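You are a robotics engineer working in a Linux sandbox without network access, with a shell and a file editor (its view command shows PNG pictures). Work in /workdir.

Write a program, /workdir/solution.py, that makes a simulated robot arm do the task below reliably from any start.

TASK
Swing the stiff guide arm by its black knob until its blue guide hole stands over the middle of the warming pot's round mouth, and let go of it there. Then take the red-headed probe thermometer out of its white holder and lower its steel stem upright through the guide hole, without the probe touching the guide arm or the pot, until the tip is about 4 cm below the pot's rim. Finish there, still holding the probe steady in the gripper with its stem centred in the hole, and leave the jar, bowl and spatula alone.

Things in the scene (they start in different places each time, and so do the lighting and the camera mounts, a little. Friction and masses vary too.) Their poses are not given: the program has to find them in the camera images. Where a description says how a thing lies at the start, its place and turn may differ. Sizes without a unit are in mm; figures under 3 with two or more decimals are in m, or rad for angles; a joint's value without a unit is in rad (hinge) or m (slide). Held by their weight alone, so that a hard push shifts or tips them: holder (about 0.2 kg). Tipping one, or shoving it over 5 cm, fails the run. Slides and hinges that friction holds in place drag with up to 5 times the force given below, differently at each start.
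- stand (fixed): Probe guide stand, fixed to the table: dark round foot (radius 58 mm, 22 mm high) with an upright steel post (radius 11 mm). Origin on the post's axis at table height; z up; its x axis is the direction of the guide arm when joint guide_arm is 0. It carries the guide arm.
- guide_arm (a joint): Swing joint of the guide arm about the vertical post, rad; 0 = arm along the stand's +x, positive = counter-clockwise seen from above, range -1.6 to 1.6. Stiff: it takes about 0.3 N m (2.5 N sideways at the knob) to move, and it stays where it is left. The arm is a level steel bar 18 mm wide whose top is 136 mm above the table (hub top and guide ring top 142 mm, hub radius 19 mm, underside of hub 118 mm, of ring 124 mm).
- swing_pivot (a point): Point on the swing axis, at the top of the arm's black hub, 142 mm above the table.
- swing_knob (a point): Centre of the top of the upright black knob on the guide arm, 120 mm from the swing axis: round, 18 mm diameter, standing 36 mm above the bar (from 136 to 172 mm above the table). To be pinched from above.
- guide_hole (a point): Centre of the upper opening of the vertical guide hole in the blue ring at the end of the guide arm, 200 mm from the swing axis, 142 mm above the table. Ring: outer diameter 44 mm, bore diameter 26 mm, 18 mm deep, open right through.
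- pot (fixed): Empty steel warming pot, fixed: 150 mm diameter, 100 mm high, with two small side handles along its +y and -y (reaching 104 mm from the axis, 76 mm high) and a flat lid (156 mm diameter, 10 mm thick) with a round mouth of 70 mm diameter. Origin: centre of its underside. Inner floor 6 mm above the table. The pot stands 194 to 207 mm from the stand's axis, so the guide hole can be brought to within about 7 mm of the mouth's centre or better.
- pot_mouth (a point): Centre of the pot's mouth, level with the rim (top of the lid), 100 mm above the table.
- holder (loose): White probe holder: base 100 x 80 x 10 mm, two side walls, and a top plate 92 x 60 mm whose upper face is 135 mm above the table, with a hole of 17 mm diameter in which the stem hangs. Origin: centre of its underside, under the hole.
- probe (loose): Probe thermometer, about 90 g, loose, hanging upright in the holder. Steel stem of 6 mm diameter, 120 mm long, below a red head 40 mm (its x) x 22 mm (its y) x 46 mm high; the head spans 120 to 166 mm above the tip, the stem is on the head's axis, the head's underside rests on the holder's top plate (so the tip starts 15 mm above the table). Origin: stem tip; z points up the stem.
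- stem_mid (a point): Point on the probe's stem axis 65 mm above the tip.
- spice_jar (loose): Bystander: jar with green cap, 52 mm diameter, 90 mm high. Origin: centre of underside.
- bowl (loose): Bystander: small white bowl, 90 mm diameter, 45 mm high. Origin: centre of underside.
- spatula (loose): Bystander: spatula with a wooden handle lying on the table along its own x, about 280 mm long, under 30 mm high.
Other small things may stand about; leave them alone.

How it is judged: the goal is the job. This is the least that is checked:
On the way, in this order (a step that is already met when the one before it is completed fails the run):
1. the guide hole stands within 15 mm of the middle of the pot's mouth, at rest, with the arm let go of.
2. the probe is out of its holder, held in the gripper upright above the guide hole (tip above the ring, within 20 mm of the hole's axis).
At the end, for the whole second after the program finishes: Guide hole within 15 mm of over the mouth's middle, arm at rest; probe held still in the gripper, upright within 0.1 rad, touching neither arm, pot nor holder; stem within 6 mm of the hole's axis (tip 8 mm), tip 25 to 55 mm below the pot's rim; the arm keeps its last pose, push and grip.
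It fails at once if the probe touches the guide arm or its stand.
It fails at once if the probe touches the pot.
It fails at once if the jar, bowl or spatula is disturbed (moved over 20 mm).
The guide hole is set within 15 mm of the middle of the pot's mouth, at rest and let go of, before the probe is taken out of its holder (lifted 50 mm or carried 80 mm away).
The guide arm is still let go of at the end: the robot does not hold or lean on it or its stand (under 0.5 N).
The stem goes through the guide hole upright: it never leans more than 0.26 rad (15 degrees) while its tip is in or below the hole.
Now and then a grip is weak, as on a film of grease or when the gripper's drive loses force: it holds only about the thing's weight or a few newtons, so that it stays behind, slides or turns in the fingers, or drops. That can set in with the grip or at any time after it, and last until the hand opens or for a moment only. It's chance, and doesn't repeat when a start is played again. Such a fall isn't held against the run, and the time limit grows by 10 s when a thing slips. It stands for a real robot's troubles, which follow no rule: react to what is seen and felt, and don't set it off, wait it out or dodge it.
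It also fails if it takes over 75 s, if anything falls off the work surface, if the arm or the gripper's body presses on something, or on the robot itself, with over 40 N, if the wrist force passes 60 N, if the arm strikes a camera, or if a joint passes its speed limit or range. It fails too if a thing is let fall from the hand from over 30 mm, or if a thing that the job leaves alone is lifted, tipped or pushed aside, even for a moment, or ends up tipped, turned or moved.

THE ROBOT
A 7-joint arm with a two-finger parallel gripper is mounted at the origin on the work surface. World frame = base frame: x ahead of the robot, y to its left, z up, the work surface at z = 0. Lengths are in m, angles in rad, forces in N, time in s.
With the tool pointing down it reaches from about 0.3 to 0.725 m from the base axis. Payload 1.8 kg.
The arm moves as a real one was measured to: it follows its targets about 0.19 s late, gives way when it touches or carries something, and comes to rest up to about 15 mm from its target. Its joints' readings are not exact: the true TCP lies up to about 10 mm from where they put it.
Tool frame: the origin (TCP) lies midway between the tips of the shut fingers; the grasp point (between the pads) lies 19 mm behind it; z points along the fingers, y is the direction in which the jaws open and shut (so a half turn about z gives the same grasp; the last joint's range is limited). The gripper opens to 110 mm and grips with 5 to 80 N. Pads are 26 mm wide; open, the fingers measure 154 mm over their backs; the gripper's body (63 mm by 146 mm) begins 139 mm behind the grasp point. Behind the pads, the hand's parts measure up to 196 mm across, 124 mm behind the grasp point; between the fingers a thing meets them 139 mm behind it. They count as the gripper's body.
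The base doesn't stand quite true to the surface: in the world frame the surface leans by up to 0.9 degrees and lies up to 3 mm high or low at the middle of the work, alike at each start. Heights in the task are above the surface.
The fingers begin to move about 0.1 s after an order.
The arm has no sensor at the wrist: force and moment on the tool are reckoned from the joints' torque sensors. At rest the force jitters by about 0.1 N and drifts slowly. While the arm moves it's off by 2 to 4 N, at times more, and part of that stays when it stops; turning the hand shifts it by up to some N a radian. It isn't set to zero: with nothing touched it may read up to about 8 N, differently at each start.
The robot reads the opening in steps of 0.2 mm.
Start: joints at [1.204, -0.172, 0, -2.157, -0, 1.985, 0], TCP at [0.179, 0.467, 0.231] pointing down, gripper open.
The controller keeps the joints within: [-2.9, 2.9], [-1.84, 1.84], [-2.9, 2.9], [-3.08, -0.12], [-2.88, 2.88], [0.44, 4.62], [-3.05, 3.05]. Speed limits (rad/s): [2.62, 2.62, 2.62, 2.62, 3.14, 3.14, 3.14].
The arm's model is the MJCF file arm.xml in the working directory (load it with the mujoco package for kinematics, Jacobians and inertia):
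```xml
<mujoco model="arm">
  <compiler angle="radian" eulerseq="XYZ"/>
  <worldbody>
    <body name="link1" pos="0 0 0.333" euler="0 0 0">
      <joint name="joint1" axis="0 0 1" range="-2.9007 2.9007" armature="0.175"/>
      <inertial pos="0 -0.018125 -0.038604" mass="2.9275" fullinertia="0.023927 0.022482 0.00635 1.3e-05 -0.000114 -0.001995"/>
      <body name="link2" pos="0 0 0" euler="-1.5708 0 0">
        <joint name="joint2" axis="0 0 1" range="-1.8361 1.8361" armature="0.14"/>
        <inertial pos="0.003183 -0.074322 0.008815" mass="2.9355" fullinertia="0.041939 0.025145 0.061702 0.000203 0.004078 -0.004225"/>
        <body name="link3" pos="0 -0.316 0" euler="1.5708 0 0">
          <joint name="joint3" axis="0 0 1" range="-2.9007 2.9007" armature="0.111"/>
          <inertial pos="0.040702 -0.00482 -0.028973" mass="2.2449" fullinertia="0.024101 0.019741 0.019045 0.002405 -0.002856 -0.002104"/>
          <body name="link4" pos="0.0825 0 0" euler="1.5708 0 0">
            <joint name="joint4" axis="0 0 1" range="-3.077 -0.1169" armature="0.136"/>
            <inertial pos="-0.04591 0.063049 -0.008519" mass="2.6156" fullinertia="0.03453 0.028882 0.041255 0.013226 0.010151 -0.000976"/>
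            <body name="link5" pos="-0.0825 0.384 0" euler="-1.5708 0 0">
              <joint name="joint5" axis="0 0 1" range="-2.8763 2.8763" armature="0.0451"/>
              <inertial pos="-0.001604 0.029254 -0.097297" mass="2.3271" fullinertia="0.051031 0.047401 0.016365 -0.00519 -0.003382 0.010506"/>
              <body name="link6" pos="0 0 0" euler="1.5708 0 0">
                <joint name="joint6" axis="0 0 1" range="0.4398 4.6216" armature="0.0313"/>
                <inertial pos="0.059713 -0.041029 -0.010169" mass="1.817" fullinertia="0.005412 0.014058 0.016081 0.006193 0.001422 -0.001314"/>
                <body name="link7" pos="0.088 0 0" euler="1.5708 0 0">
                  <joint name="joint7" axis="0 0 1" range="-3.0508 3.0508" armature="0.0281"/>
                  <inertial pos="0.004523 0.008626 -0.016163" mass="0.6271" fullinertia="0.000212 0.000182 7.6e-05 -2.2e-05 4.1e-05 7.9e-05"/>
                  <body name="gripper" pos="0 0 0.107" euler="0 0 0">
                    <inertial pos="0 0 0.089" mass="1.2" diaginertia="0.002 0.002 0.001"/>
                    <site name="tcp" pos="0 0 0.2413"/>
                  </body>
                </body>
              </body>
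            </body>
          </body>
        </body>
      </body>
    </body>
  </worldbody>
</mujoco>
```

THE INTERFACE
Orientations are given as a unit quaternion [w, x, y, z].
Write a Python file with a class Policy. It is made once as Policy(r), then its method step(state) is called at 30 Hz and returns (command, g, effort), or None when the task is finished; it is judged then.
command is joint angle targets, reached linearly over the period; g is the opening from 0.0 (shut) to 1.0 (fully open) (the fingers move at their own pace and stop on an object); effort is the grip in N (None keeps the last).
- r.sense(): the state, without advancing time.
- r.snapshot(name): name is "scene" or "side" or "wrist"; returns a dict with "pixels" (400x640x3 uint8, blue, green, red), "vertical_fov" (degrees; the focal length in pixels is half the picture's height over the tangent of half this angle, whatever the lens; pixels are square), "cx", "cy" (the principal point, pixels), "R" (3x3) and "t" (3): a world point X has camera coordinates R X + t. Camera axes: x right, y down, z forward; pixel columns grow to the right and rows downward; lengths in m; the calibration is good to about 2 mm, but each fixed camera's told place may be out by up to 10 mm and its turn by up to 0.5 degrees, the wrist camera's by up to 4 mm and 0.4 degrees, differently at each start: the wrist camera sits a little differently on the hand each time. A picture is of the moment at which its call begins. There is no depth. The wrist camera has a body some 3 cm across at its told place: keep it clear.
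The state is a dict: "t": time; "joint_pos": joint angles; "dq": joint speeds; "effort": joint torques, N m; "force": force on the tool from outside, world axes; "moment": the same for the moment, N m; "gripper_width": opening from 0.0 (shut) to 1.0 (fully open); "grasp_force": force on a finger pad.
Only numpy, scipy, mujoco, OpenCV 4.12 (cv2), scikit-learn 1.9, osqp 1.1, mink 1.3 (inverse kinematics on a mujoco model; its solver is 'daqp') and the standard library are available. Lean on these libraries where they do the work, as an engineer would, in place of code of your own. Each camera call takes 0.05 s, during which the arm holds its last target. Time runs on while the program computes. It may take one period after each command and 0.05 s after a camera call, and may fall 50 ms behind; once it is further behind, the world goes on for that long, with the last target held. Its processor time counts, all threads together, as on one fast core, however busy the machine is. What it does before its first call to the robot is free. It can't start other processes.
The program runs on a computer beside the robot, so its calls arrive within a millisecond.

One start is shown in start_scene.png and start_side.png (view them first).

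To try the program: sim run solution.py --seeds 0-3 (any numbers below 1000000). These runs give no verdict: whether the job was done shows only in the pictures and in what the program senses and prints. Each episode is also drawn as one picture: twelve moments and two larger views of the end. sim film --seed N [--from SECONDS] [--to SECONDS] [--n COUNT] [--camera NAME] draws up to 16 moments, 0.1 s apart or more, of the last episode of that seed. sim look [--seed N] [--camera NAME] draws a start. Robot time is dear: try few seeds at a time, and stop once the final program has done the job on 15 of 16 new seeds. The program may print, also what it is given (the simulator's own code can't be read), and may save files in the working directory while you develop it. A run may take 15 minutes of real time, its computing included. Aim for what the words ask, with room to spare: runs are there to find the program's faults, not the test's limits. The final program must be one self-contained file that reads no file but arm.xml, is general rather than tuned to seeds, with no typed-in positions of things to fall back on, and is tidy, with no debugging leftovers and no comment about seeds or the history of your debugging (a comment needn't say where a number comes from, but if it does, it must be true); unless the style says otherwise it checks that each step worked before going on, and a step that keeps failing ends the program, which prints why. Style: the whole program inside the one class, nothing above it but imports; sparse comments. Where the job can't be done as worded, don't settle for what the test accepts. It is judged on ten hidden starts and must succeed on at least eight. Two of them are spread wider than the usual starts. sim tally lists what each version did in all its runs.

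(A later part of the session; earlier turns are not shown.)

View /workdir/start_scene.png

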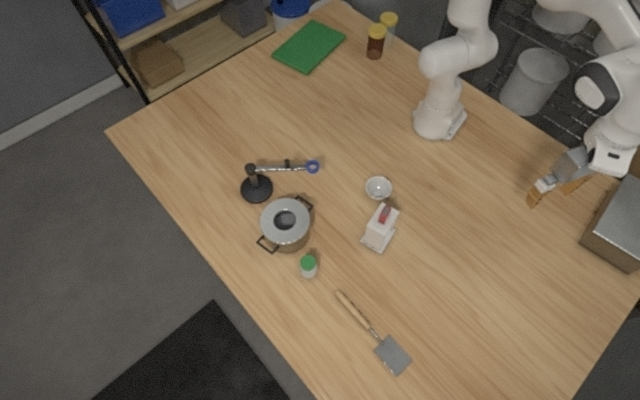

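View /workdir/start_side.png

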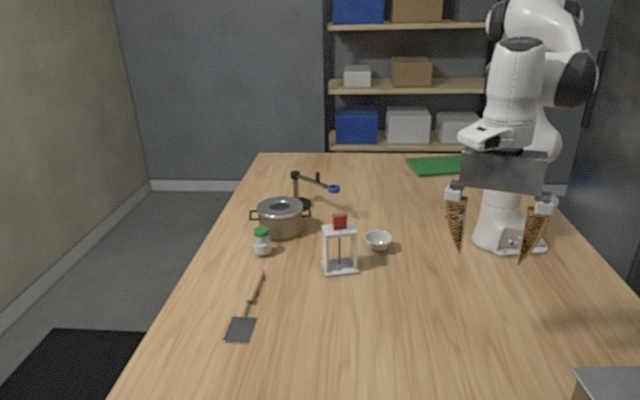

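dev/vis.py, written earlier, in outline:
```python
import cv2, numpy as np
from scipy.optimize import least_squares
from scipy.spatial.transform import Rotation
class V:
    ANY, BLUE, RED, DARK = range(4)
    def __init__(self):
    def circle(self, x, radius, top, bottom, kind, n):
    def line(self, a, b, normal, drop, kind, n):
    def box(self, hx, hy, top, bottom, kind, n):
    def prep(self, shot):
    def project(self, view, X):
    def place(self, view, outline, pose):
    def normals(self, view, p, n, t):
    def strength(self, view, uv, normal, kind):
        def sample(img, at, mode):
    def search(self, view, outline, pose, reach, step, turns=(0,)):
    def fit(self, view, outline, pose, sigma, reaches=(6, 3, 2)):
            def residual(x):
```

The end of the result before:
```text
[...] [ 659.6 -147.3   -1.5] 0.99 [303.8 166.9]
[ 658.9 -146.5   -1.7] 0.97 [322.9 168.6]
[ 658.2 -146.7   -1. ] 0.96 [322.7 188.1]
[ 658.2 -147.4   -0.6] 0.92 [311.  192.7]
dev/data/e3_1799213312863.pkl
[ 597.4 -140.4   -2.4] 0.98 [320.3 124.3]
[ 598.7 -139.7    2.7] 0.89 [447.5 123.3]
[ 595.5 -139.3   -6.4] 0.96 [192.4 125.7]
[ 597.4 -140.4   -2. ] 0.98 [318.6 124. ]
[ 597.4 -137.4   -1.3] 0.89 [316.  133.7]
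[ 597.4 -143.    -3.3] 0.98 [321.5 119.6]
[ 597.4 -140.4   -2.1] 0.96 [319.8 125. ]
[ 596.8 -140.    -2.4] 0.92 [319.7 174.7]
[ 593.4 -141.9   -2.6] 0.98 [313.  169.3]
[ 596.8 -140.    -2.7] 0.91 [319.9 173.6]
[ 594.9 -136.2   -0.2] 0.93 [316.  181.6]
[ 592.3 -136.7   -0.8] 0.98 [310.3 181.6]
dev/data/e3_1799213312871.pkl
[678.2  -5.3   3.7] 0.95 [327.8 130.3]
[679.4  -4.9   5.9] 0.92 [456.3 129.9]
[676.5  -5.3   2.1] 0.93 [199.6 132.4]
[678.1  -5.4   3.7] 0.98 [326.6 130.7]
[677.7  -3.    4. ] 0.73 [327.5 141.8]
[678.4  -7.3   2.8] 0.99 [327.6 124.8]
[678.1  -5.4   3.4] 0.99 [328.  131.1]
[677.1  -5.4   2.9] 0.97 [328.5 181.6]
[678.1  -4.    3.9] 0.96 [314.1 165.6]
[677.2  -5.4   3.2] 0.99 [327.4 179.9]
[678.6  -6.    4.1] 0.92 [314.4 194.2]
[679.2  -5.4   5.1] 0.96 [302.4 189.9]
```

```bash
cd /workdir; cat > dev/t3.py <<'E'
import sys; sys.path.insert(0,'dev')
from vis import *
import pickle,glob,time,mujoco
np.set_printoptions(precision=1,suppress=True,linewidth=200)
v=V(); m=mujoco.MjModel.from_xml_path('arm.xml'); d=mujoco.MjData(m)
def fk(q):
    d.qpos[:]=q; mujoco.mj_kinematics(m,d); return d.site_xpos[0].copy(), d.site_xmat[0].reshape(3,3).copy()
for f in sorted(glob.glob('dev/data/e3_*')):
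    sh,log,g,p=pickle.load(open(f,'rb')); print(f); obs=[]
    for s in sh[2:]:
        W=v.prep(s); p2,q2=v.fit(W,v.pot,v.search(W,v.pot,p,.03,.003),[.01,.01,.01,0,0,0]); q=s['st']['joint_pos']; P,R=fk(q)
        obs.append((q,R.T@(p2[:3]+[0,0,.1]-P),R.T@(W['eye']-P)))
        p3,q3=v.fit(W,v.pot,p2,[.01,.01,.01,0,.05,.05]); print(np.degrees(p3[4:]),round(q3,2),end='; ')
    print()
    for use in (range(12),[0,4,10],[5,4,11]):
      def res(x,use=use):
        out=[]
        for i in use:
            q,a,e=obs[i];P,R=fk(q+x[:7]*.008); out.append((P+R@(e+x[7:10]*.002+Rotation.from_rotvec(x[10:13]*.004).apply(a-e))-x[13:])*[2000,2000,1000])
        return np.r_[np.ravel(out),x[:13]]
      r=least_squares(res,np.r_[np.zeros(13),p[:3]]); x=r.x
      P,R=fk(obs[0][0]);P2,R2=fk(obs[0][0]+x[:7]*.008)
      print(x[:7]*8,x[7:10]*2,x[10:13]*4,x[13:]*1000,'rms',(res(x,range(12))[:36].reshape(-1,3)/[2,2,1]).std(0).round(2).tolist(),'tilt',np.degrees(Rotation.from_matrix(R2@R.T).as_rotvec()),(P2-P)*1000)
E
python dev/t3.py
```

```text
dev/data/e3_1799213312861.pkl
[-0.  -0.8] 1.0; [-1.6 -0.1] 0.96; [-1.1 -1.2] 0.91; [-0.4 -0.6] 1.0; [ 0.  -2.2] 0.86; [-0.1 -0.7] 1.0; [ 0.3 -1.2] 1.0; [ 0.4 -1.3] 1.0; [-1.7 -1.4] 1.0; [ 0.1 -1.4] 1.0; [-1.4 -0.4] 0.98; [-2.1 -0.6] 0.96; 
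[-0.  -2.2  3.  -2.1 16.  -1.1 -0.5] [-0.1  1.1 -0. ] [ 1.2 -0.6 -0.5] [ 660.1 -135.9   98.7] rms [0.23, 0.14, 0.55] tilt [ 0.9 -0.1  0.1] [0.6 7.3 0.3]
[ 0.   0.   0.   0.6 13.3 -1.5  0.2] [-0.3  1.   0. ] [ 0.4 -0.4 -0.3] [ 660.  -139.8   98.8] rms [0.29, 0.29, 0.71] tilt [ 0.7 -0.1 -0.1] [0.7 4.4 0.2]
[ 0.  -0.   0.5  1.1 15.1 -2.   0.4] [-0.4  0.9  0. ] [ 0.8 -0.4 -0.2] [ 660.2 -138.4   99. ] rms [0.25, 0.19, 0.62] tilt [ 0.9 -0.1 -0.1] [0.8 5.4 0.4]
dev/data/e3_1799213312863.pkl
[-1.5 -0.4] 0.99; [-2.  -1.7] 0.94; [ 0.5 -0.5] 0.96; [-0.7 -0.8] 0.99; [-3.8 -0.3] 0.88; [-1.7 -1. ] 0.99; [-1.5 -0.8] 1.0; [-3.1 -0.5] 0.98; [-0.5 -1.1] 0.99; [-2.3 -0.5] 0.97; [-2.5 -1.9] 0.99; [-1.2 -2.8] 1.0; 
[-0.  -2.5 -1.9 -2.7 16.8 -1.2 -4.8] [-1.6  0.8 -0. ] [ 4.  -3.2 -1.5] [ 594.5 -130.9   98.4] rms [0.27, 0.28, 1.1] tilt [ 0.9 -0.2  0. ] [-0.2  4.7  0.1]
[-0.   0.2 -0.8  2.8 13.4 -0.2 -0.8] [-2.   0.1  0. ] [ 1.8 -3.  -0.3] [ 596.9 -133.1  100.2] rms [0.28, 0.52, 1.36] tilt [ 0.7 -0.3 -0.1] [1.8 3.6 1.3]
[-0.   0.1  0.5  1.3 15.7 -1.7 -0.2] [-1.9  0.1  0. ] [ 2.4 -3.1 -0.1] [ 595.8 -130.8   98.9] rms [0.34, 0.4, 1.22] tilt [ 0.9 -0.2 -0.1] [1.1 5.3 0.5]
dev/data/e3_1799213312871.pkl
[-0.2 -1. ] 0.97; [-1.6  0.2] 0.93; [-0.8 -0.9] 0.95; [-0.2 -0.6] 1.0; [ 0.5 -0.2] 0.75; [ 0.  -0.8] 1.0; [ 0.3 -0.6] 0.97; [ 0.2 -0.6] 1.0; [-1.2 -2.2] 1.0; [ 0.2 -0.3] 1.0; [-1.3  0.7] 0.89; [-2.9 -0.7] 0.96; 
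[ 0.  -3.   0.4 -2.8 13.1 -1.2 -0.8] [ 0.9  0.1 -0. ] [ 1.  -0.3 -0.2] [677.1   2.6 104.1] rms [0.32, 0.15, 0.62] tilt [ 0.7  0.1 -0. ] [-1.3  4.7  0.5]
[ 0.  -0.   0.   0.7 10.6 -2.6  0.4] [0.6 0.4 0. ] [ 0.8  0.3 -0. ] [677.5   0.7 103.8] rms [0.38, 0.37, 0.63] tilt [ 0.6  0.1 -0.1] [-0.7  3.6  0.1]
[-0.   0.   0.2  2.1 12.8 -2.3  0.3] [0.4 0.2 0. ] [ 1.3  0.3 -0. ] [678.2   2.1 104.5] rms [0.36, 0.25, 0.61] tilt [ 0.7  0.  -0.1] [-0.2  4.5  0.8]
```

```bash
cd /workdir; cat > solution.py <<'E'
from collections import deque

import cv2
import mink
import mujoco
import numpy as np
from scipy.optimize import least_squares
from scipy.spatial.transform import Rotation


class Policy:
    """Swings the guide over the pot's mouth, then lowers the probe through it.

    Hand goals are (x, y, z, yaw) with the fingers pointing down. Poses of things are
    (x, y, z, yaw, pitch, roll), found by fitting their known outlines to picture edges.
    """

    class Failure(Exception):
        pass

    RATE = 30
    ANY, BLUE, RED, DARK = range(4)
    STROKE = .110
    SWING_RADIUS, KNOB_RADIUS = .200, .120
    RING_TOP, RIM, PLATE = .142, .100, .135
    STEM, DEPTH = .120, .040
    GRIP_HEIGHT, TRAVEL_HEIGHT = .146, .225

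    # The arm's servo: joint and flange stiffness and damping, and joint friction.
    JOINT_K = np.array([41, 30, 50, 26, 37, 26, 10.])
    JOINT_D = np.array([5.8, 7.8, 6.1, 5.8, 4.2, 2.1, 1.2])
    FLANGE_K, FLANGE_D = np.repeat([400, 14.], 3), np.repeat([36, 1.9], 3)
    FRICTION = np.array([.75, 1.08, .64, .85, .89, .79, .33])

    def __init__(self, r):
        cv2.setNumThreads(1)
        self.r = r
        self.model = mujoco.MjModel.from_xml_path('arm.xml')
        self.data = mujoco.MjData(self.model)
        self.config = mink.Configuration(self.model)
        self.reach = mink.FrameTask('tcp', 'site', position_cost=1., orientation_cost=.5)
        self.posture = mink.PostureTask(self.model, cost=np.array([0, 0, .02, 0, 0, 0, 0]))
        self.posture.set_target(np.zeros(7))
        self.build_outlines()

        self.calibration = np.zeros(13)  # joint offsets, wrist camera shift and turn
        self.state = r.sense()
        q = np.array(self.state['joint_pos'])
        self.config.update(q)
        self.history = deque([q] * 4, maxlen=4)
        self.integral = np.zeros(7)
        self.offsets = np.zeros(7)
        position, turn = self.hand()
        self.goal = np.r_[position, np.arctan2(turn[1, 0], turn[0, 0])]
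        self.opening, self.effort = self.STROKE, 25.
        self.plan = self.job()

    def step(self, state):
        self.state = state
        try:
            next(self.plan)
        except StopIteration:
            return None
        except self.Failure as failure:
            print('Stopped:', failure)
            return None
        return self.servo(), self.opening / self.STROKE, self.effort

    # ---- The job ----

    def job(self):
        yield from self.survey()
        yield from self.set_guide()
        yield from self.take_probe()
        yield from self.insert_probe()

    def survey(self):
        views = [self.look('scene'), self.look('side')]
        ring = self.spot(views, self.BLUE, .135, 0.)
        self.probe = self.pose(*self.spot(views, self.RED, .16, .04), self.PLATE - self.STEM)
        self.guide = self.search(views[0], self.guide_edges, self.pose(*ring), .008, .004,
                                 np.arange(-np.pi, np.pi, .04))
        shifts = self.grid(.22, .005)
        shifts = shifts[abs(np.linalg.norm(shifts, axis=1) - self.SWING_RADIUS) < .025]
        self.pot = self.best(views[0], self.pot_edges, self.pose(*self.pivot()), shifts, [0])

        middle = (self.guide[:2] + self.pivot() + self.pot[:2]) / 3
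        near = self.pot[:2] * (1 - .04 / np.linalg.norm(self.pot[:2]))
        yaw = np.arctan2(near[1], near[0])
        stations = [np.r_[middle, .43, yaw], np.r_[near, self.TRAVEL_HEIGHT + .01, yaw],
                    np.r_[near, .32, self.knob_yaw()]]
        shots, sightings = [], []
        for station in stations:
            yield from self.move(station)
            yield from self.settle()
            view = self.look()
            self.pot = self.find(view, self.pot_edges, self.pot, .036, [.01, .01, .01, 0, 0, 0], 'the pot')
            shots.append(view)
            sightings.append(view['R'] @ (self.pot[:3] + (0, 0, self.RIM) - view['eye']))
        self.calibrate(shots, sightings)
        self.guide[2] = self.pot[2]
        self.guide = self.find(self.aim(shots[0]), self.guide_edges, self.guide, .036, [.01, .01, .001, .1, 0, 0],
                               'the guide arm', np.arange(-.12, .13, .03))

    def set_guide(self):
        for _ in range(4):
            knob = self.pivot() + self.KNOB_RADIUS * self.heading(self.guide[3])
            self.opening = .06
            yield from self.move(np.r_[knob, self.pot[2] + self.TRAVEL_HEIGHT - .02, self.knob_yaw()])
            yield from self.settle()
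            self.sight_guide(self.look())
            knob = self.pivot() + self.KNOB_RADIUS * self.heading(self.guide[3])
            yield from self.move(np.r_[knob, self.goal[2:]])
            yield from self.move(np.r_[knob, self.pot[2] + self.GRIP_HEIGHT, self.goal[3]], speed=.12)
            free = self.integral.copy()
            if (yield from self.grip(.018, 30.)):
                yield from self.swing()
            yield from self.let_go(free, .06)
            yield from self.move(np.r_[self.goal[:2], self.pot[2] + self.TRAVEL_HEIGHT, self.goal[3]])
            yield from self.settle()
            view = self.look()
            self.sight_guide(view)
            if abs(self.swing_left()) * self.SWING_RADIUS < .003:
                self.sight_pot(view)
                if np.linalg.norm(self.guide[:2] - self.pot[:2]) < .011:
                    return
        raise self.Failure('the guide hole could not be brought over the mouth')

    def swing(self):
        for _ in range(4):
            pivot, start, angle = self.pivot(), self.goal.copy(), self.swing_left()
            if abs(angle) * self.SWING_RADIUS < .001:
                return
            for u in self.ease(.45 + 1.9 * abs(angle)):
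                self.goal = np.r_[self.turned(start[:2], pivot, u * angle), start[2], start[3] + u * angle]
                yield
            yield from self.settle(.0015, 1.5)
            self.guide = self.pose(*self.turned(self.guide[:2], pivot, angle), self.guide[2], self.guide[3] + angle)
            view = self.look()
            self.sight_guide(view, pivot)
            self.sight_pot(view)

    def take_probe(self):
        self.opening = .075
        yaw = np.arctan2(self.probe[1], self.probe[0]) + np.pi / 2
        yield from self.move(np.r_[self.probe[:2] - .03 * self.heading(yaw), .27, yaw])
        yield from self.settle()
        self.probe[2] = self.pot[2] + self.PLATE - self.STEM
        self.probe = self.find(self.look(), self.head_edges, self.probe, .039, [.01, .01, .003, .2, 0, 0],
                               'the probe', np.arange(-1.57, 1.57, .12))
        yaw += self.wrap(2 * (self.probe[3] + np.pi / 2 - yaw)) / 2
        yield from self.move(np.r_[self.probe[:2], self.pot[2] + .205, yaw])
        yield from self.settle()
        self.probe = self.find(self.look(), self.head_edges, self.probe, .006, [.01, .01, .003, .2, 0, 0], 'the probe')
        yaw += self.wrap(2 * (self.probe[3] + np.pi / 2 - yaw)) / 2
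        yield from self.move(np.r_[self.probe[:2], self.goal[2], yaw])
        yield from self.move(np.r_[self.probe[:2], self.probe[2] + self.STEM + .011, yaw], speed=.12)
        yield from self.settle()
        self.look()
        yield from self.grip(.040, 40.)
        self.look()
        yield from self.move(self.goal + (0, 0, .03, 0), speed=.12)
        yield from self.settle()
        self.look()
        yield from self.move(self.goal + (0, 0, .13, 0), speed=.15)
        yield from self.settle()
        self.look()

    def insert_probe(self):
        yield from self.move(np.r_[self.guide[:2], self.goal[2:]])
        yield from self.settle()
        self.look()
        for _ in range(4):
            yield from self.move(self.goal - (0, 0, .029, 0), speed=.06)
            yield from self.settle()
            self.look()
        self.look('side'), self.look('scene')

    def pivot(self):
        return self.guide[:2] - self.SWING_RADIUS * self.heading(self.guide[3])

    def swing_left(self):
        x, y = self.pot[:2] - self.pivot()
        return self.wrap(np.arctan2(y, x) - self.guide[3])

    def knob_yaw(self):
        """The hand's yaw that puts the camera over the ring, as far as the last joint allows."""
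        x, y = self.pivot() + self.KNOB_RADIUS * self.heading(self.guide[3])
        radial, angle = np.arctan2(y, x), self.swing_left()
        relative = self.wrap(self.guide[3] + angle / 2 - radial) - angle / 2
        return radial + np.clip(relative, -2.6 - min(angle, 0), 2.6 - max(angle, 0))

    # ---- Motion ----

    def servo(self):
        """Feed-forward through the servo's model, with PI feedback on the delayed reference."""
        x, y, z, yaw = self.goal
        turn = mink.SO3.from_rpy_radians(np.pi, 0, yaw)
        self.reach.set_target(mink.SE3.from_rotation_and_translation(turn, np.array([x, y, z])))
        for _ in range(2):
            velocity = mink.solve_ik(self.config, [self.reach, self.posture], 1., 'daqp', damping=1e-5)
            self.config.integrate_inplace(np.clip(velocity, -.03, .03), 1.)
        self.offsets += np.clip(self.calibration[:7] - self.offsets, -.001, .001)
        h = self.history
        h.append(self.config.q - self.offsets)
        speed, acceleration = (h[3] - h[2]) * self.RATE, (h[3] - 2 * h[2] + h[1]) * self.RATE ** 2

        jacobian, inertial = np.zeros((6, 7)), np.zeros(7)
        self.data.qpos[:] = h[3]
        mujoco.mj_forward(self.model, self.data)
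        mujoco.mj_jacBody(self.model, self.data, jacobian[:3], jacobian[3:], self.model.body('gripper').id)
        mujoco.mj_mulM(self.model, self.data, inertial, np.clip(acceleration, -6, 6))
        stiffness = np.diag(self.JOINT_K) + jacobian.T * self.FLANGE_K @ jacobian
        damping = np.diag(self.JOINT_D) + jacobian.T * self.FLANGE_D @ jacobian

        error = h[0] - self.state['joint_pos']
        self.integral = np.clip(self.integral + 1.5 * stiffness @ error / self.RATE, -12, 12)
        torque = damping @ speed + inertial + self.FRICTION * np.tanh(speed / .003) + self.integral
        command = h[3] + .7 * error + np.linalg.solve(stiffness, torque)
        return np.clip(command, *(self.model.jnt_range + (.03, -.03)).T)

    def hand(self, q=None, calibration=None):
        q = self.state['joint_pos'] if q is None else q
        self.data.qpos[:] = q + (self.calibration if calibration is None else calibration)[:7]
        mujoco.mj_kinematics(self.model, self.data)
        return self.data.site_xpos[0].copy(), self.data.site_xmat[0].reshape(3, 3).copy()

    def ease(self, duration):
        u = np.linspace(0, 1, int(duration * self.RATE) + 2)[1:]
        return u ** 3 * (10 - 15 * u + 6 * u ** 2)

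    def move(self, goal, speed=.45):
        start, change = self.goal.copy(), goal - self.goal
        distance = np.linalg.norm(change[:3])
        for u in self.ease(max(1.9 * distance / speed, 2.4 * np.sqrt(distance), abs(change[3]) * 1.1,
                               np.sqrt(abs(change[3])), .2)):
            self.goal = start + u * change
            yield

    def wait(self, duration):
        for _ in range(round(duration * self.RATE)):
            yield

    def settle(self, tolerance=.0012, patience=.6):
        yield from self.wait(.2)
        for _ in self.wait(patience):
            if np.linalg.norm(self.hand()[0] - self.goal[:3]) < tolerance and abs(self.state['dq']).max() < .02:
                return
            yield

    def width(self):
        return self.state['gripper_width'] * self.STROKE

    def grip(self, size, effort):
        self.opening, self.effort = 0., effort
        widths = deque(maxlen=4)
        yield from self.wait(.25)
        for _ in self.wait(1.5):
            widths.append(self.width())
            if len(widths) == 4 and np.ptp(widths) < .0005:
                break
            yield
        return abs(self.width() - size) < .006

    def let_go(self, integral, opening):
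        """Stops pushing before the fingers open, so that the hand doesn't spring aside."""
        loaded, start = self.integral.copy(), self.goal.copy()
        rest = np.r_[self.hand()[0], start[3]]
        for u in self.ease(.4):
            self.integral, self.goal = loaded + u * (integral - loaded), start + u * (rest - start)
            yield
        self.opening = opening
        yield from self.wait(.5)

    @staticmethod
    def heading(angle):
        return np.array([np.cos(angle), np.sin(angle)])

    @staticmethod
    def wrap(angle):
        return (angle + np.pi) % (2 * np.pi) - np.pi

    @staticmethod
    def turned(point, centre, angle):
        c, s = np.cos(angle), np.sin(angle)
        return centre + np.array([[c, -s], [s, c]]) @ (point - centre)

    @staticmethod
    def pose(x, y, z=0., yaw=0.):
        return np.array([x, y, z, yaw, 0., 0.])

    # ---- Outlines: rows of point, outward normal, tangent, height of the wall below, kind of edge ----

    def build_outlines(self):
        circle, top = self.circle, self.RING_TOP
        knob, hub = self.KNOB_RADIUS - self.SWING_RADIUS, -self.SWING_RADIUS
        self.ring_edges = np.vstack([circle(0, .022, top, self.BLUE, 48), circle(0, -.013, top, self.BLUE, 32)])
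        bar = [self.line((-.175, y, .136), (-.03, y, .136), (0, np.sign(y), 0), self.ANY, 12) for y in (-.009, .009)]
        self.guide_edges = np.vstack([self.ring_edges, *bar, circle(knob, .009, .172, self.ANY, 28),
                                      circle(hub, .019, top, self.ANY, 36), circle(hub, .056, .01, self.DARK, 24)])
        self.pot_edges = np.vstack([circle(0, .078, self.RIM, self.ANY, 72), circle(0, .035, self.RIM, self.DARK, 48)])
        self.head_edges = np.vstack([self.box(.020, .011, .164, 1, .042), self.box(.015, .007, .166, -1, 0)])

    @staticmethod
    def circle(x, radius, z, kind, count):
        angle = np.linspace(0, 2 * np.pi, count, endpoint=False)
        c, s, o, side = np.cos(angle), np.sin(angle), np.zeros(count), np.sign(radius)
        return np.c_[x + abs(radius) * c, abs(radius) * s, o + z, side * c, side * s, o, -s, c, o, o, o + kind]

    @staticmethod
    def line(start, end, normal, kind, count, wall=0.):
        along = np.subtract(end, start)
        return np.c_[np.linspace(start, end, count),
                     np.tile([*normal, *along / np.linalg.norm(along), wall, kind], (count, 1))]

    def box(self, x, y, z, side, wall):
        return np.vstack([edge for s in (-1, 1) for edge in (
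            self.line((-.8 * x, s * y, z), (.8 * x, s * y, z), (0, s * side, 0), self.RED, 10, wall),
            self.line((s * x, -.7 * y, z), (s * x, .7 * y, z), (s * side, 0, 0), self.RED, 8, wall))])

    # ---- Vision ----

    def look(self, name='wrist'):
        state = self.r.sense()
        shot = self.r.snapshot(name)
        b, g, r = cv2.split(cv2.GaussianBlur(shot['pixels'].astype(np.float32), (0, 0), .8))
        total = b + g + r + 60
        blue = (b - np.maximum(r, g)) / total.mean() if name == 'wrist' else (b - np.maximum(r, g)) / total
        focal = b.shape[0] / 2 / np.tan(np.radians(shot['vertical_fov']) / 2)
        view = {'layers': cv2.merge([.35 * np.log(total), blue, np.minimum(r - g, r - 2 * g + b) / total, (r - b) / total]),
                'K': np.array([[focal, 0, shot['cx']], [0, focal, shot['cy']], [0, 0, 1]]),
                'R': np.array(shot['R']), 'eye': -np.transpose(shot['R']) @ shot['t'],
                'seen': np.ones(b.shape, np.uint8), 'q': np.array(state['joint_pos'])}
        if name != 'wrist':
            return view
        position, turn = self.hand(view['q'], np.zeros(13))
        view['mount'] = turn.T @ (view['eye'] - position), turn.T @ view['R'].T
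        self.aim(view)
        position, turn = self.hand(view['q'])
        gap = state['gripper_width'] * self.STROKE / 2
        for side in (-1, 1):
            finger = [(x, side * (gap + y), z) for x in (-.015, .015)
                      for y, z in ((-.002, .003), (.004, .003), (-.002, -.12), (.04, -.12))]
            self.hide(view, position + finger @ turn.T)
        return view

    def camera(self, view, calibration):
        position, turn = self.hand(view['q'], calibration)
        shift, tilt = view['mount']
        return (position + turn @ (shift + calibration[7:10]),
                (turn @ Rotation.from_rotvec(calibration[10:]).as_matrix() @ tilt).T)

    def aim(self, view):
        view['eye'], view['R'] = self.camera(view, self.calibration)
        return view

    def hide(self, view, corners):
        cv2.fillConvexPoly(view['seen'], cv2.convexHull(self.project(view, corners).round().astype(np.int32)), 0)

    def calibrate(self, views, sightings):
        """Finds the joint offsets and camera mount with which all sightings of the mouth agree."""
        spread = np.repeat([.008, .002, .004], [7, 3, 3])

        def residual(x):
            cameras = [self.camera(view, x[:13] * spread) for view in views]
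            misses = [(eye + turn.T @ seen - x[13:]) / (.0005, .0005, .001)
                      for (eye, turn), seen in zip(cameras, sightings)]
            return np.r_[np.ravel(misses), x[:13]]

        x = least_squares(residual, np.r_[np.zeros(13), self.pot[:2], self.RIM], x_scale='jac').x
        self.calibration = x[:13] * spread
        self.pot[:3] = x[13:] - (0, 0, self.RIM)

    def sight_guide(self, view, pivot=None):
        pivot = self.pivot() if pivot is None else pivot
        ring = self.find(view, self.ring_edges, self.guide, .03, [.01, .01, 0, 0, 0, 0], 'the guide ring')
        x, y = ring[:2] - pivot
        self.guide = self.pose(*ring[:3], np.arctan2(y, x))

    def sight_pot(self, view):
        self.pot = self.find(view, self.pot_edges, self.pot, .006, [.01, .01, 0, 0, 0, 0], 'the pot')

    def spot(self, views, layer, height, floor):
        """Where, at that height, both fixed cameras see a small patch of a colour."""
        x, y = np.meshgrid(np.arange(.2, .85, .005), np.arange(-.6, .6, .005))
        plane = np.dstack([x, y, np.full_like(x, height)])
        maps = []
        for view in views:
            colour = self.sample(np.clip(view['layers'][..., layer] - floor, 0, .15), self.project(view, plane))
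            maps.append(np.maximum(cv2.GaussianBlur(colour, (0, 0), 2.5) - cv2.GaussianBlur(colour, (0, 0), 8), 0))
        score = maps[0] * (cv2.dilate(maps[1], np.ones((15, 11))) + .003)
        return plane.reshape(-1, 3)[score.argmax(), :2]

    @staticmethod
    def project(view, points):
        h = (points - view['eye']) @ (view['K'] @ view['R']).T
        return h[..., :2] / h[..., 2:]

    @staticmethod
    def sample(image, pixels, mode=cv2.INTER_LINEAR):
        return cv2.remap(image, pixels.astype(np.float32), None, mode)

    @staticmethod
    def place(view, edges, pose):
        turn = Rotation.from_euler('ZYX', pose[3:]).as_matrix()
        points, normals, tangents = edges[:, :3] @ turn.T + pose[:3], edges[:, 3:6] @ turn.T, edges[:, 6:9] @ turn.T
        wall_shows = np.sum((view['eye'] - points) * normals, axis=1) > 0
        return points - np.outer(wall_shows * edges[:, 9], turn[:, 2]), normals, tangents

    def across(self, view, points, normals, tangents):
        pixels = self.project(view, points)
        across = (self.project(view, points + .001 * tangents) - pixels)[:, ::-1] * (1, -1)
        across *= np.sign(np.sum(across * (self.project(view, points + .001 * normals) - pixels), axis=1))[:, None]
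        return across / (np.linalg.norm(across, axis=1, keepdims=True) + 1e-9)

    def contrast(self, view, pixels, across, kind):
        inner, outer = pixels - across, pixels + across
        step = self.sample(view['layers'], inner) - self.sample(view['layers'], outer)
        seen = self.sample(view['seen'], inner, cv2.INTER_NEAREST) * self.sample(view['seen'], outer, cv2.INTER_NEAREST)
        by_kind = [abs(step[..., 0]) + abs(step[..., 3]), step[..., 1], step[..., 2], -step[..., 0]]
        return seen * np.choose(kind.astype(int), by_kind), seen

    @staticmethod
    def grid(reach, step):
        line = np.arange(-reach, reach + step / 2, step)
        return np.stack(np.meshgrid(line, line, [0.]), axis=-1).reshape(-1, 3)

    def best(self, view, edges, pose, shifts, turns):
        trials = []
        for turn in turns:
            trial = pose + (0, 0, 0, turn, 0, 0)
            placed = self.place(view, edges, trial)
            pixels = self.project(view, placed[0] + shifts[:, None])
            contrast = self.contrast(view, pixels, 1.5 * self.across(view, *placed), edges[:, 10])[0]
            score = np.clip(contrast, -.1, .1).mean(axis=1)
            trials.append((score.max(), trial + np.r_[shifts[score.argmax()], 0, 0, 0]))
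        return max(trials, key=lambda trial: trial[0])[1]

    def search(self, view, edges, pose, reach, step, turns=(0,)):
        return self.best(view, edges, pose, self.grid(reach, step), turns)

    def fit(self, view, edges, pose, spread, reaches=(5, 3, 2)):
        """Refines a pose against nearby edges; also returns the share of the outline that agrees."""
        free = np.diag(spread)[np.array(spread) > 0]
        x = np.zeros(len(free))
        for reach in reaches:
            placed = self.place(view, edges, pose + x @ free)
            pixels, across = self.project(view, placed[0]), self.across(view, *placed)
            steps = np.arange(-reach, reach + .1, .25)
            contrast, seen = self.contrast(view, pixels[:, None] + steps[:, None] * across[:, None],
                                           across[:, None], edges[:, 10:])
            peak, seen = contrast.argmax(axis=1), seen.all(axis=1)
            good = seen & (peak > 0) & (peak < len(steps) - 1) & (contrast.max(axis=1) > .012)
            if good.sum() < 8:
                return pose, 0.
            found, across = (pixels + steps[peak, None] * across)[good], across[good]

            def misses(x):
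                points = self.place(view, edges[good], pose + x @ free)[0]
                return np.sum((self.project(view, points) - found) * across, axis=1)

            def residual(x):
                miss = misses(x)
                return np.r_[2 * miss / np.sqrt(1 + 2 * abs(miss)), x]

            x = least_squares(residual, x, max_nfev=6, xtol=1e-3).x
        return pose + x @ free, np.sum(abs(misses(x)) < 1.2) / max(seen.sum(), len(edges) / 3)

    def find(self, view, edges, pose, reach, spread, name, turns=(0,)):
        pose, share = self.fit(view, edges, self.search(view, edges, pose, reach, .002 if reach < .035 else .003, turns), spread)
        if share < .35:
            raise self.Failure(f'{name} is not seen where it should be')
        return pose
E
cat > dev/wrap.py <<'E'


import pickle as _pk, time as _tm, traceback as _tb
np.set_printoptions(precision=4, suppress=True, linewidth=200)
_Base = Policy
class _R:
    def __init__(s, r, owner): s.r, s.o = r, owner
    def sense(s): return s.r.sense()
    def snapshot(s, n):
        st = s.r.sense(); c = s.r.snapshot(n); s.o.shots.append(dict(c, name=n, st=st, fits=[], cal=s.o.calibration.copy())); return c
class Policy(_Base):
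    def __init__(s, r):
        s.shots, s.log = [], []
        super().__init__(_R(r, s))
    def look(s, *a):
        v = super().look(*a); v['idx'] = len(s.shots) - 1; s.shots[-1].update(eye=v['eye'], Rc=v['R'], seen=np.packbits(v['seen'])); return v
    def fit(s, view, edges, pose, *a, **k):
        p, q = super().fit(view, edges, pose, *a, **k)
        name = next((n for n, e in vars(s).items() if e is edges), '?')
        s.shots[view['idx']]['fits'].append((name, p.copy(), q, s.project(view, s.place(view, edges, p)[0]), s.shots[view['idx']]['st']['t']))
        return p, q
    def step(s, st):
        try: out = super().step(st)
        except Exception: print(_tb.format_exc()); out = None
        if out is None or st['t'] > 74 and len(s.log) % 60 == 0:
            if not hasattr(s, 'fn'): s.fn = 'dev/data/r_%d.pkl' % (_tm.time() * 1e6)
            _pk.dump((s.shots, s.log, s.calibration), open(s.fn, 'wb')); print(s.fn, 'cal', (s.calibration * 1000).round(1))
        else: s.log.append((st, s.goal.copy(), s.hand()[0], s.opening, s.integral.copy()))
        return out
E
cat > dev/go.sh <<'E'
#!/bin/bash
cd /workdir; cat solution.py dev/wrap.py $2 > dev/dbg.py; sim run dev/dbg.py --seeds $1 | tee dev/last.txt | grep -v drawn
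python - <<'P'
import re,os
for b in re.split(r'(?m)^(?=seed \d+: )',open('/workdir/dev/last.txt').read()):
    m=re.match(r'seed (\d+)',b); f=re.search(r'dev/data/r_\d+.pkl',b)
    if m and f: os.replace('/workdir/'+f.group(0),f'/workdir/dev/data/seed{m.group(1)}.pkl')
P
E
chmod +x dev/go.sh
cat > dev/show.py <<'E'
import sys,pickle,cv2,numpy as np
np.set_printoptions(precision=1,suppress=True,linewidth=200)
sh,log,cal=pickle.load(open(f'dev/data/seed{sys.argv[1]}.pkl','rb'))
idx=eval(sys.argv[2]) if len(sys.argv)>2 else range(2,len(sh))
crop=eval(sys.argv[3]) if len(sys.argv)>3 else (0,0,640,400); S=640/(crop[2]-crop[0]) if len(sys.argv)<5 else float(sys.argv[4])
ims=[]
for i in idx:
    s=sh[i]; im=cv2.resize(s['pixels'][crop[1]:crop[3],crop[0]:crop[2]],None,fx=S,fy=S,interpolation=cv2.INTER_CUBIC)
    for n,p,q,uv,t in s['fits']:
        print(i,round(t,1),n,p[:3]*1000,np.degrees(p[3:]),round(q,2))
        for u in uv: cv2.circle(im,tuple(int(a) for a in (u+.5-crop[:2])*S),1 if S>2 else 0,(0,255,0),-1)
    cv2.putText(im,f"{i} t={s['st']['t']:.1f}",(5,18),0,.6,(0,255,255),2); ims.append(im)
n=max(1,1920//ims[0].shape[1])
while len(ims)%n: ims.append(ims[0]*0)
cv2.imwrite('dev/m.png',np.vstack([np.hstack(ims[i:i+n]) for i in range(0,len(ims),n)]))
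E
dev/go.sh 0; python dev/show.py 0
```

View /workdir/dev/m.png

```text
seed 0: ran (76.16 s, 0.59 s of it while the program computed)
  peaks (forces smoothed over 0.04 s; joint_speed as a share of its limit): {'wrist_N': 15.02, 'joint_speed': 0.56}
  printed:
    dev/data/r_1799213487612793.pkl cal [-0.   0.7  3.6 -3.3 10.2 -5.4 -2.7  0.6  1.3  0.   1.4  3.9 -1.1]
    dev/data/r_1799213487612793.pkl cal [-0.   0.7  3.6 -3.3 10.2 -5.4 -2.7  0.6  1.3  0.   1.4  3.9 -1.1]
    dev/data/r_1799213487612793.pkl cal [-0.   0.7  3.6 -3.3 10.2 -5.4 -2.7  0.6  1.3  0.   1.4  3.9 -1.1]
    dev/data/r_1799213487612793.pkl cal [-0.   0.7  3.6 -3.3 10.2 -5.4 -2.7  0.6  1.3  0.   1.4  3.9 -1.1]
    dev/data/r_1799213487612793.pkl cal [-0.   0.7  3.6 -3.3 10.2 -5.4 -2.7  0.6  1.3  0.   1.4  3.9 -1.1]
    dev/data/r_1799213487612793.pkl cal [-0.   0.7  3.6 -3.3 10.2 -5.4 -2.7  0.6  1.3  0.   1.4  3.9 -1.1]
    dev/data/r_1799213487612793.pkl cal [-0.   0.7  3.6 -3.3 10.2 -5.4 -2.7  0.6  1.3  0.   1.4  3.9 -1.1]
    dev/data/r_1799213487612793.pkl cal [-0.   0.7  3.6 -3.3 10.2 -5.4 -2.7  0.6  1.3  0.   1.4  3.9 -1.1]
    dev/data/r_1799213487612793.pkl cal [-0.   0.7  3.6 -3.3 10.2 -5.4 -2.7  0.6  1.3  0.   1.4  3.9 -1.1]
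1 run
2 3.4 pot_edges [689.7  16.4   0.5] [0. 0. 0.] 1.0
2 3.4 guide_edges [527.5 -58.1  -1.3] [142.9   0.    0. ] 0.7
3 5.4 pot_edges [689.7  20.3   3.2] [0. 0. 0.] 0.96
4 8.3 pot_edges [693.5  15.9   6.4] [0. 0. 0.] 0.96
5 10.2 ring_edges [527.7 -55.9  -1.3] [142.9   0.    0. ] 0.98
6 15.8 ring_edges [681.2  24.5  -1.3] [89.7  0.   0. ] 1.0
6 15.8 pot_edges [688.1  27.6   0.5] [0. 0. 0.] 0.69
7 18.0 ring_edges [697.4  24.3  -1.3] [89.4  0.   0. ] 1.0
7 18.0 pot_edges [688.   27.4   0.5] [0. 0. 0.] 0.67
8 20.4 ring_edges [696.9  24.5  -1.3] [89.4  0.   0. ] 1.0
8 20.4 pot_edges [687.5  27.1   0.5] [0. 0. 0.] 0.57
9 22.7 ring_edges [685.6  24.5  -1.3] [89.6  0.   0. ] 1.0
9 22.7 pot_edges [686.9  27.2   0.5] [0. 0. 0.] 0.57
10 24.6 ring_edges [683.   24.3  -1.3] [90.1  0.   0. ] 1.0
11 25.8 ring_edges [683.   24.5  -1.3] [90.9  0.   0. ] 1.0
12 29.6 ring_edges [683.4  24.9  -1.3] [89.8  0.   0. ] 1.0
12 29.6 pot_edges [687.9  27.6   0.5] [0. 0. 0.] 0.65
13 31.8 ring_edges [686.1  24.8  -1.3] [89.5  0.   0. ] 1.0
13 31.8 pot_edges [688.1  27.6   0.5] [0. 0. 0.] 0.68
14 32.6 ring_edges [692.5  24.9  -1.3] [89.4  0.   0. ] 0.99
14 32.6 pot_edges [688.2  27.7   0.5] [0. 0. 0.] 0.63
15 34.8 ring_edges [693.5  25.   -1.3] [89.4  0.   0. ] 1.0
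15 34.8 pot_edges [688.   27.7   0.5] [0. 0. 0.] 0.57
16 36.7 ring_edges [693.   24.3  -1.3] [87.9  0.   0. ] 1.0
17 37.9 ring_edges [693.   24.5  -1.3] [88.  0.  0.] 1.0
18 41.8 ring_edges [693.2  25.   -1.3] [89.4  0.   0. ] 1.0
18 41.8 pot_edges [687.7  27.7   0.5] [0. 0. 0.] 0.61
19 44.0 ring_edges [689.5  25.   -1.3] [89.5  0.   0. ] 1.0
19 44.0 pot_edges [687.3  27.6   0.5] [0. 0. 0.] 0.53
20 44.8 ring_edges [681.8  25.   -1.3] [89.7  0.   0. ] 1.0
20 44.8 pot_edges [687.3  27.6   0.5] [0. 0. 0.] 0.62
21 47.1 ring_edges [681.9  24.8  -1.3] [89.7  0.   0. ] 1.0
21 47.1 pot_edges [687.3  27.4   0.5] [0. 0. 0.] 0.66
22 49.5 ring_edges [682.   24.2  -1.3] [91.2  0.   0. ] 1.0
23 50.8 ring_edges [682.   24.4  -1.3] [91.2  0.   0. ] 1.0
24 54.6 ring_edges [682.5  24.9  -1.3] [89.7  0.   0. ] 1.0
24 54.6 pot_edges [687.9  27.7   0.5] [0. 0. 0.] 0.62
25 56.9 ring_edges [688.9  24.9  -1.3] [89.5  0.   0. ] 1.0
25 56.9 pot_edges [688.1  27.5   0.5] [0. 0. 0.] 0.68
26 59.4 ring_edges [689.6  24.2  -1.3] [89.2  0.   0. ] 1.0
26 59.4 pot_edges [687.4  27.1   0.5] [0. 0. 0.] 0.89
27 61.7 head_edges [521.7 267.4  14.1] [-42.3   0.    0. ] 0.76
28 63.3 head_edges [520.  265.4  11.2] [-42.6   0.    0. ] 0.9
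```

```text
read_image /workdir/dev/m.png failed: ret.returncode=1, ret.stderr=b'convert: the picture is 1920x5200 pixels; each side may be at most 4096\n'
```

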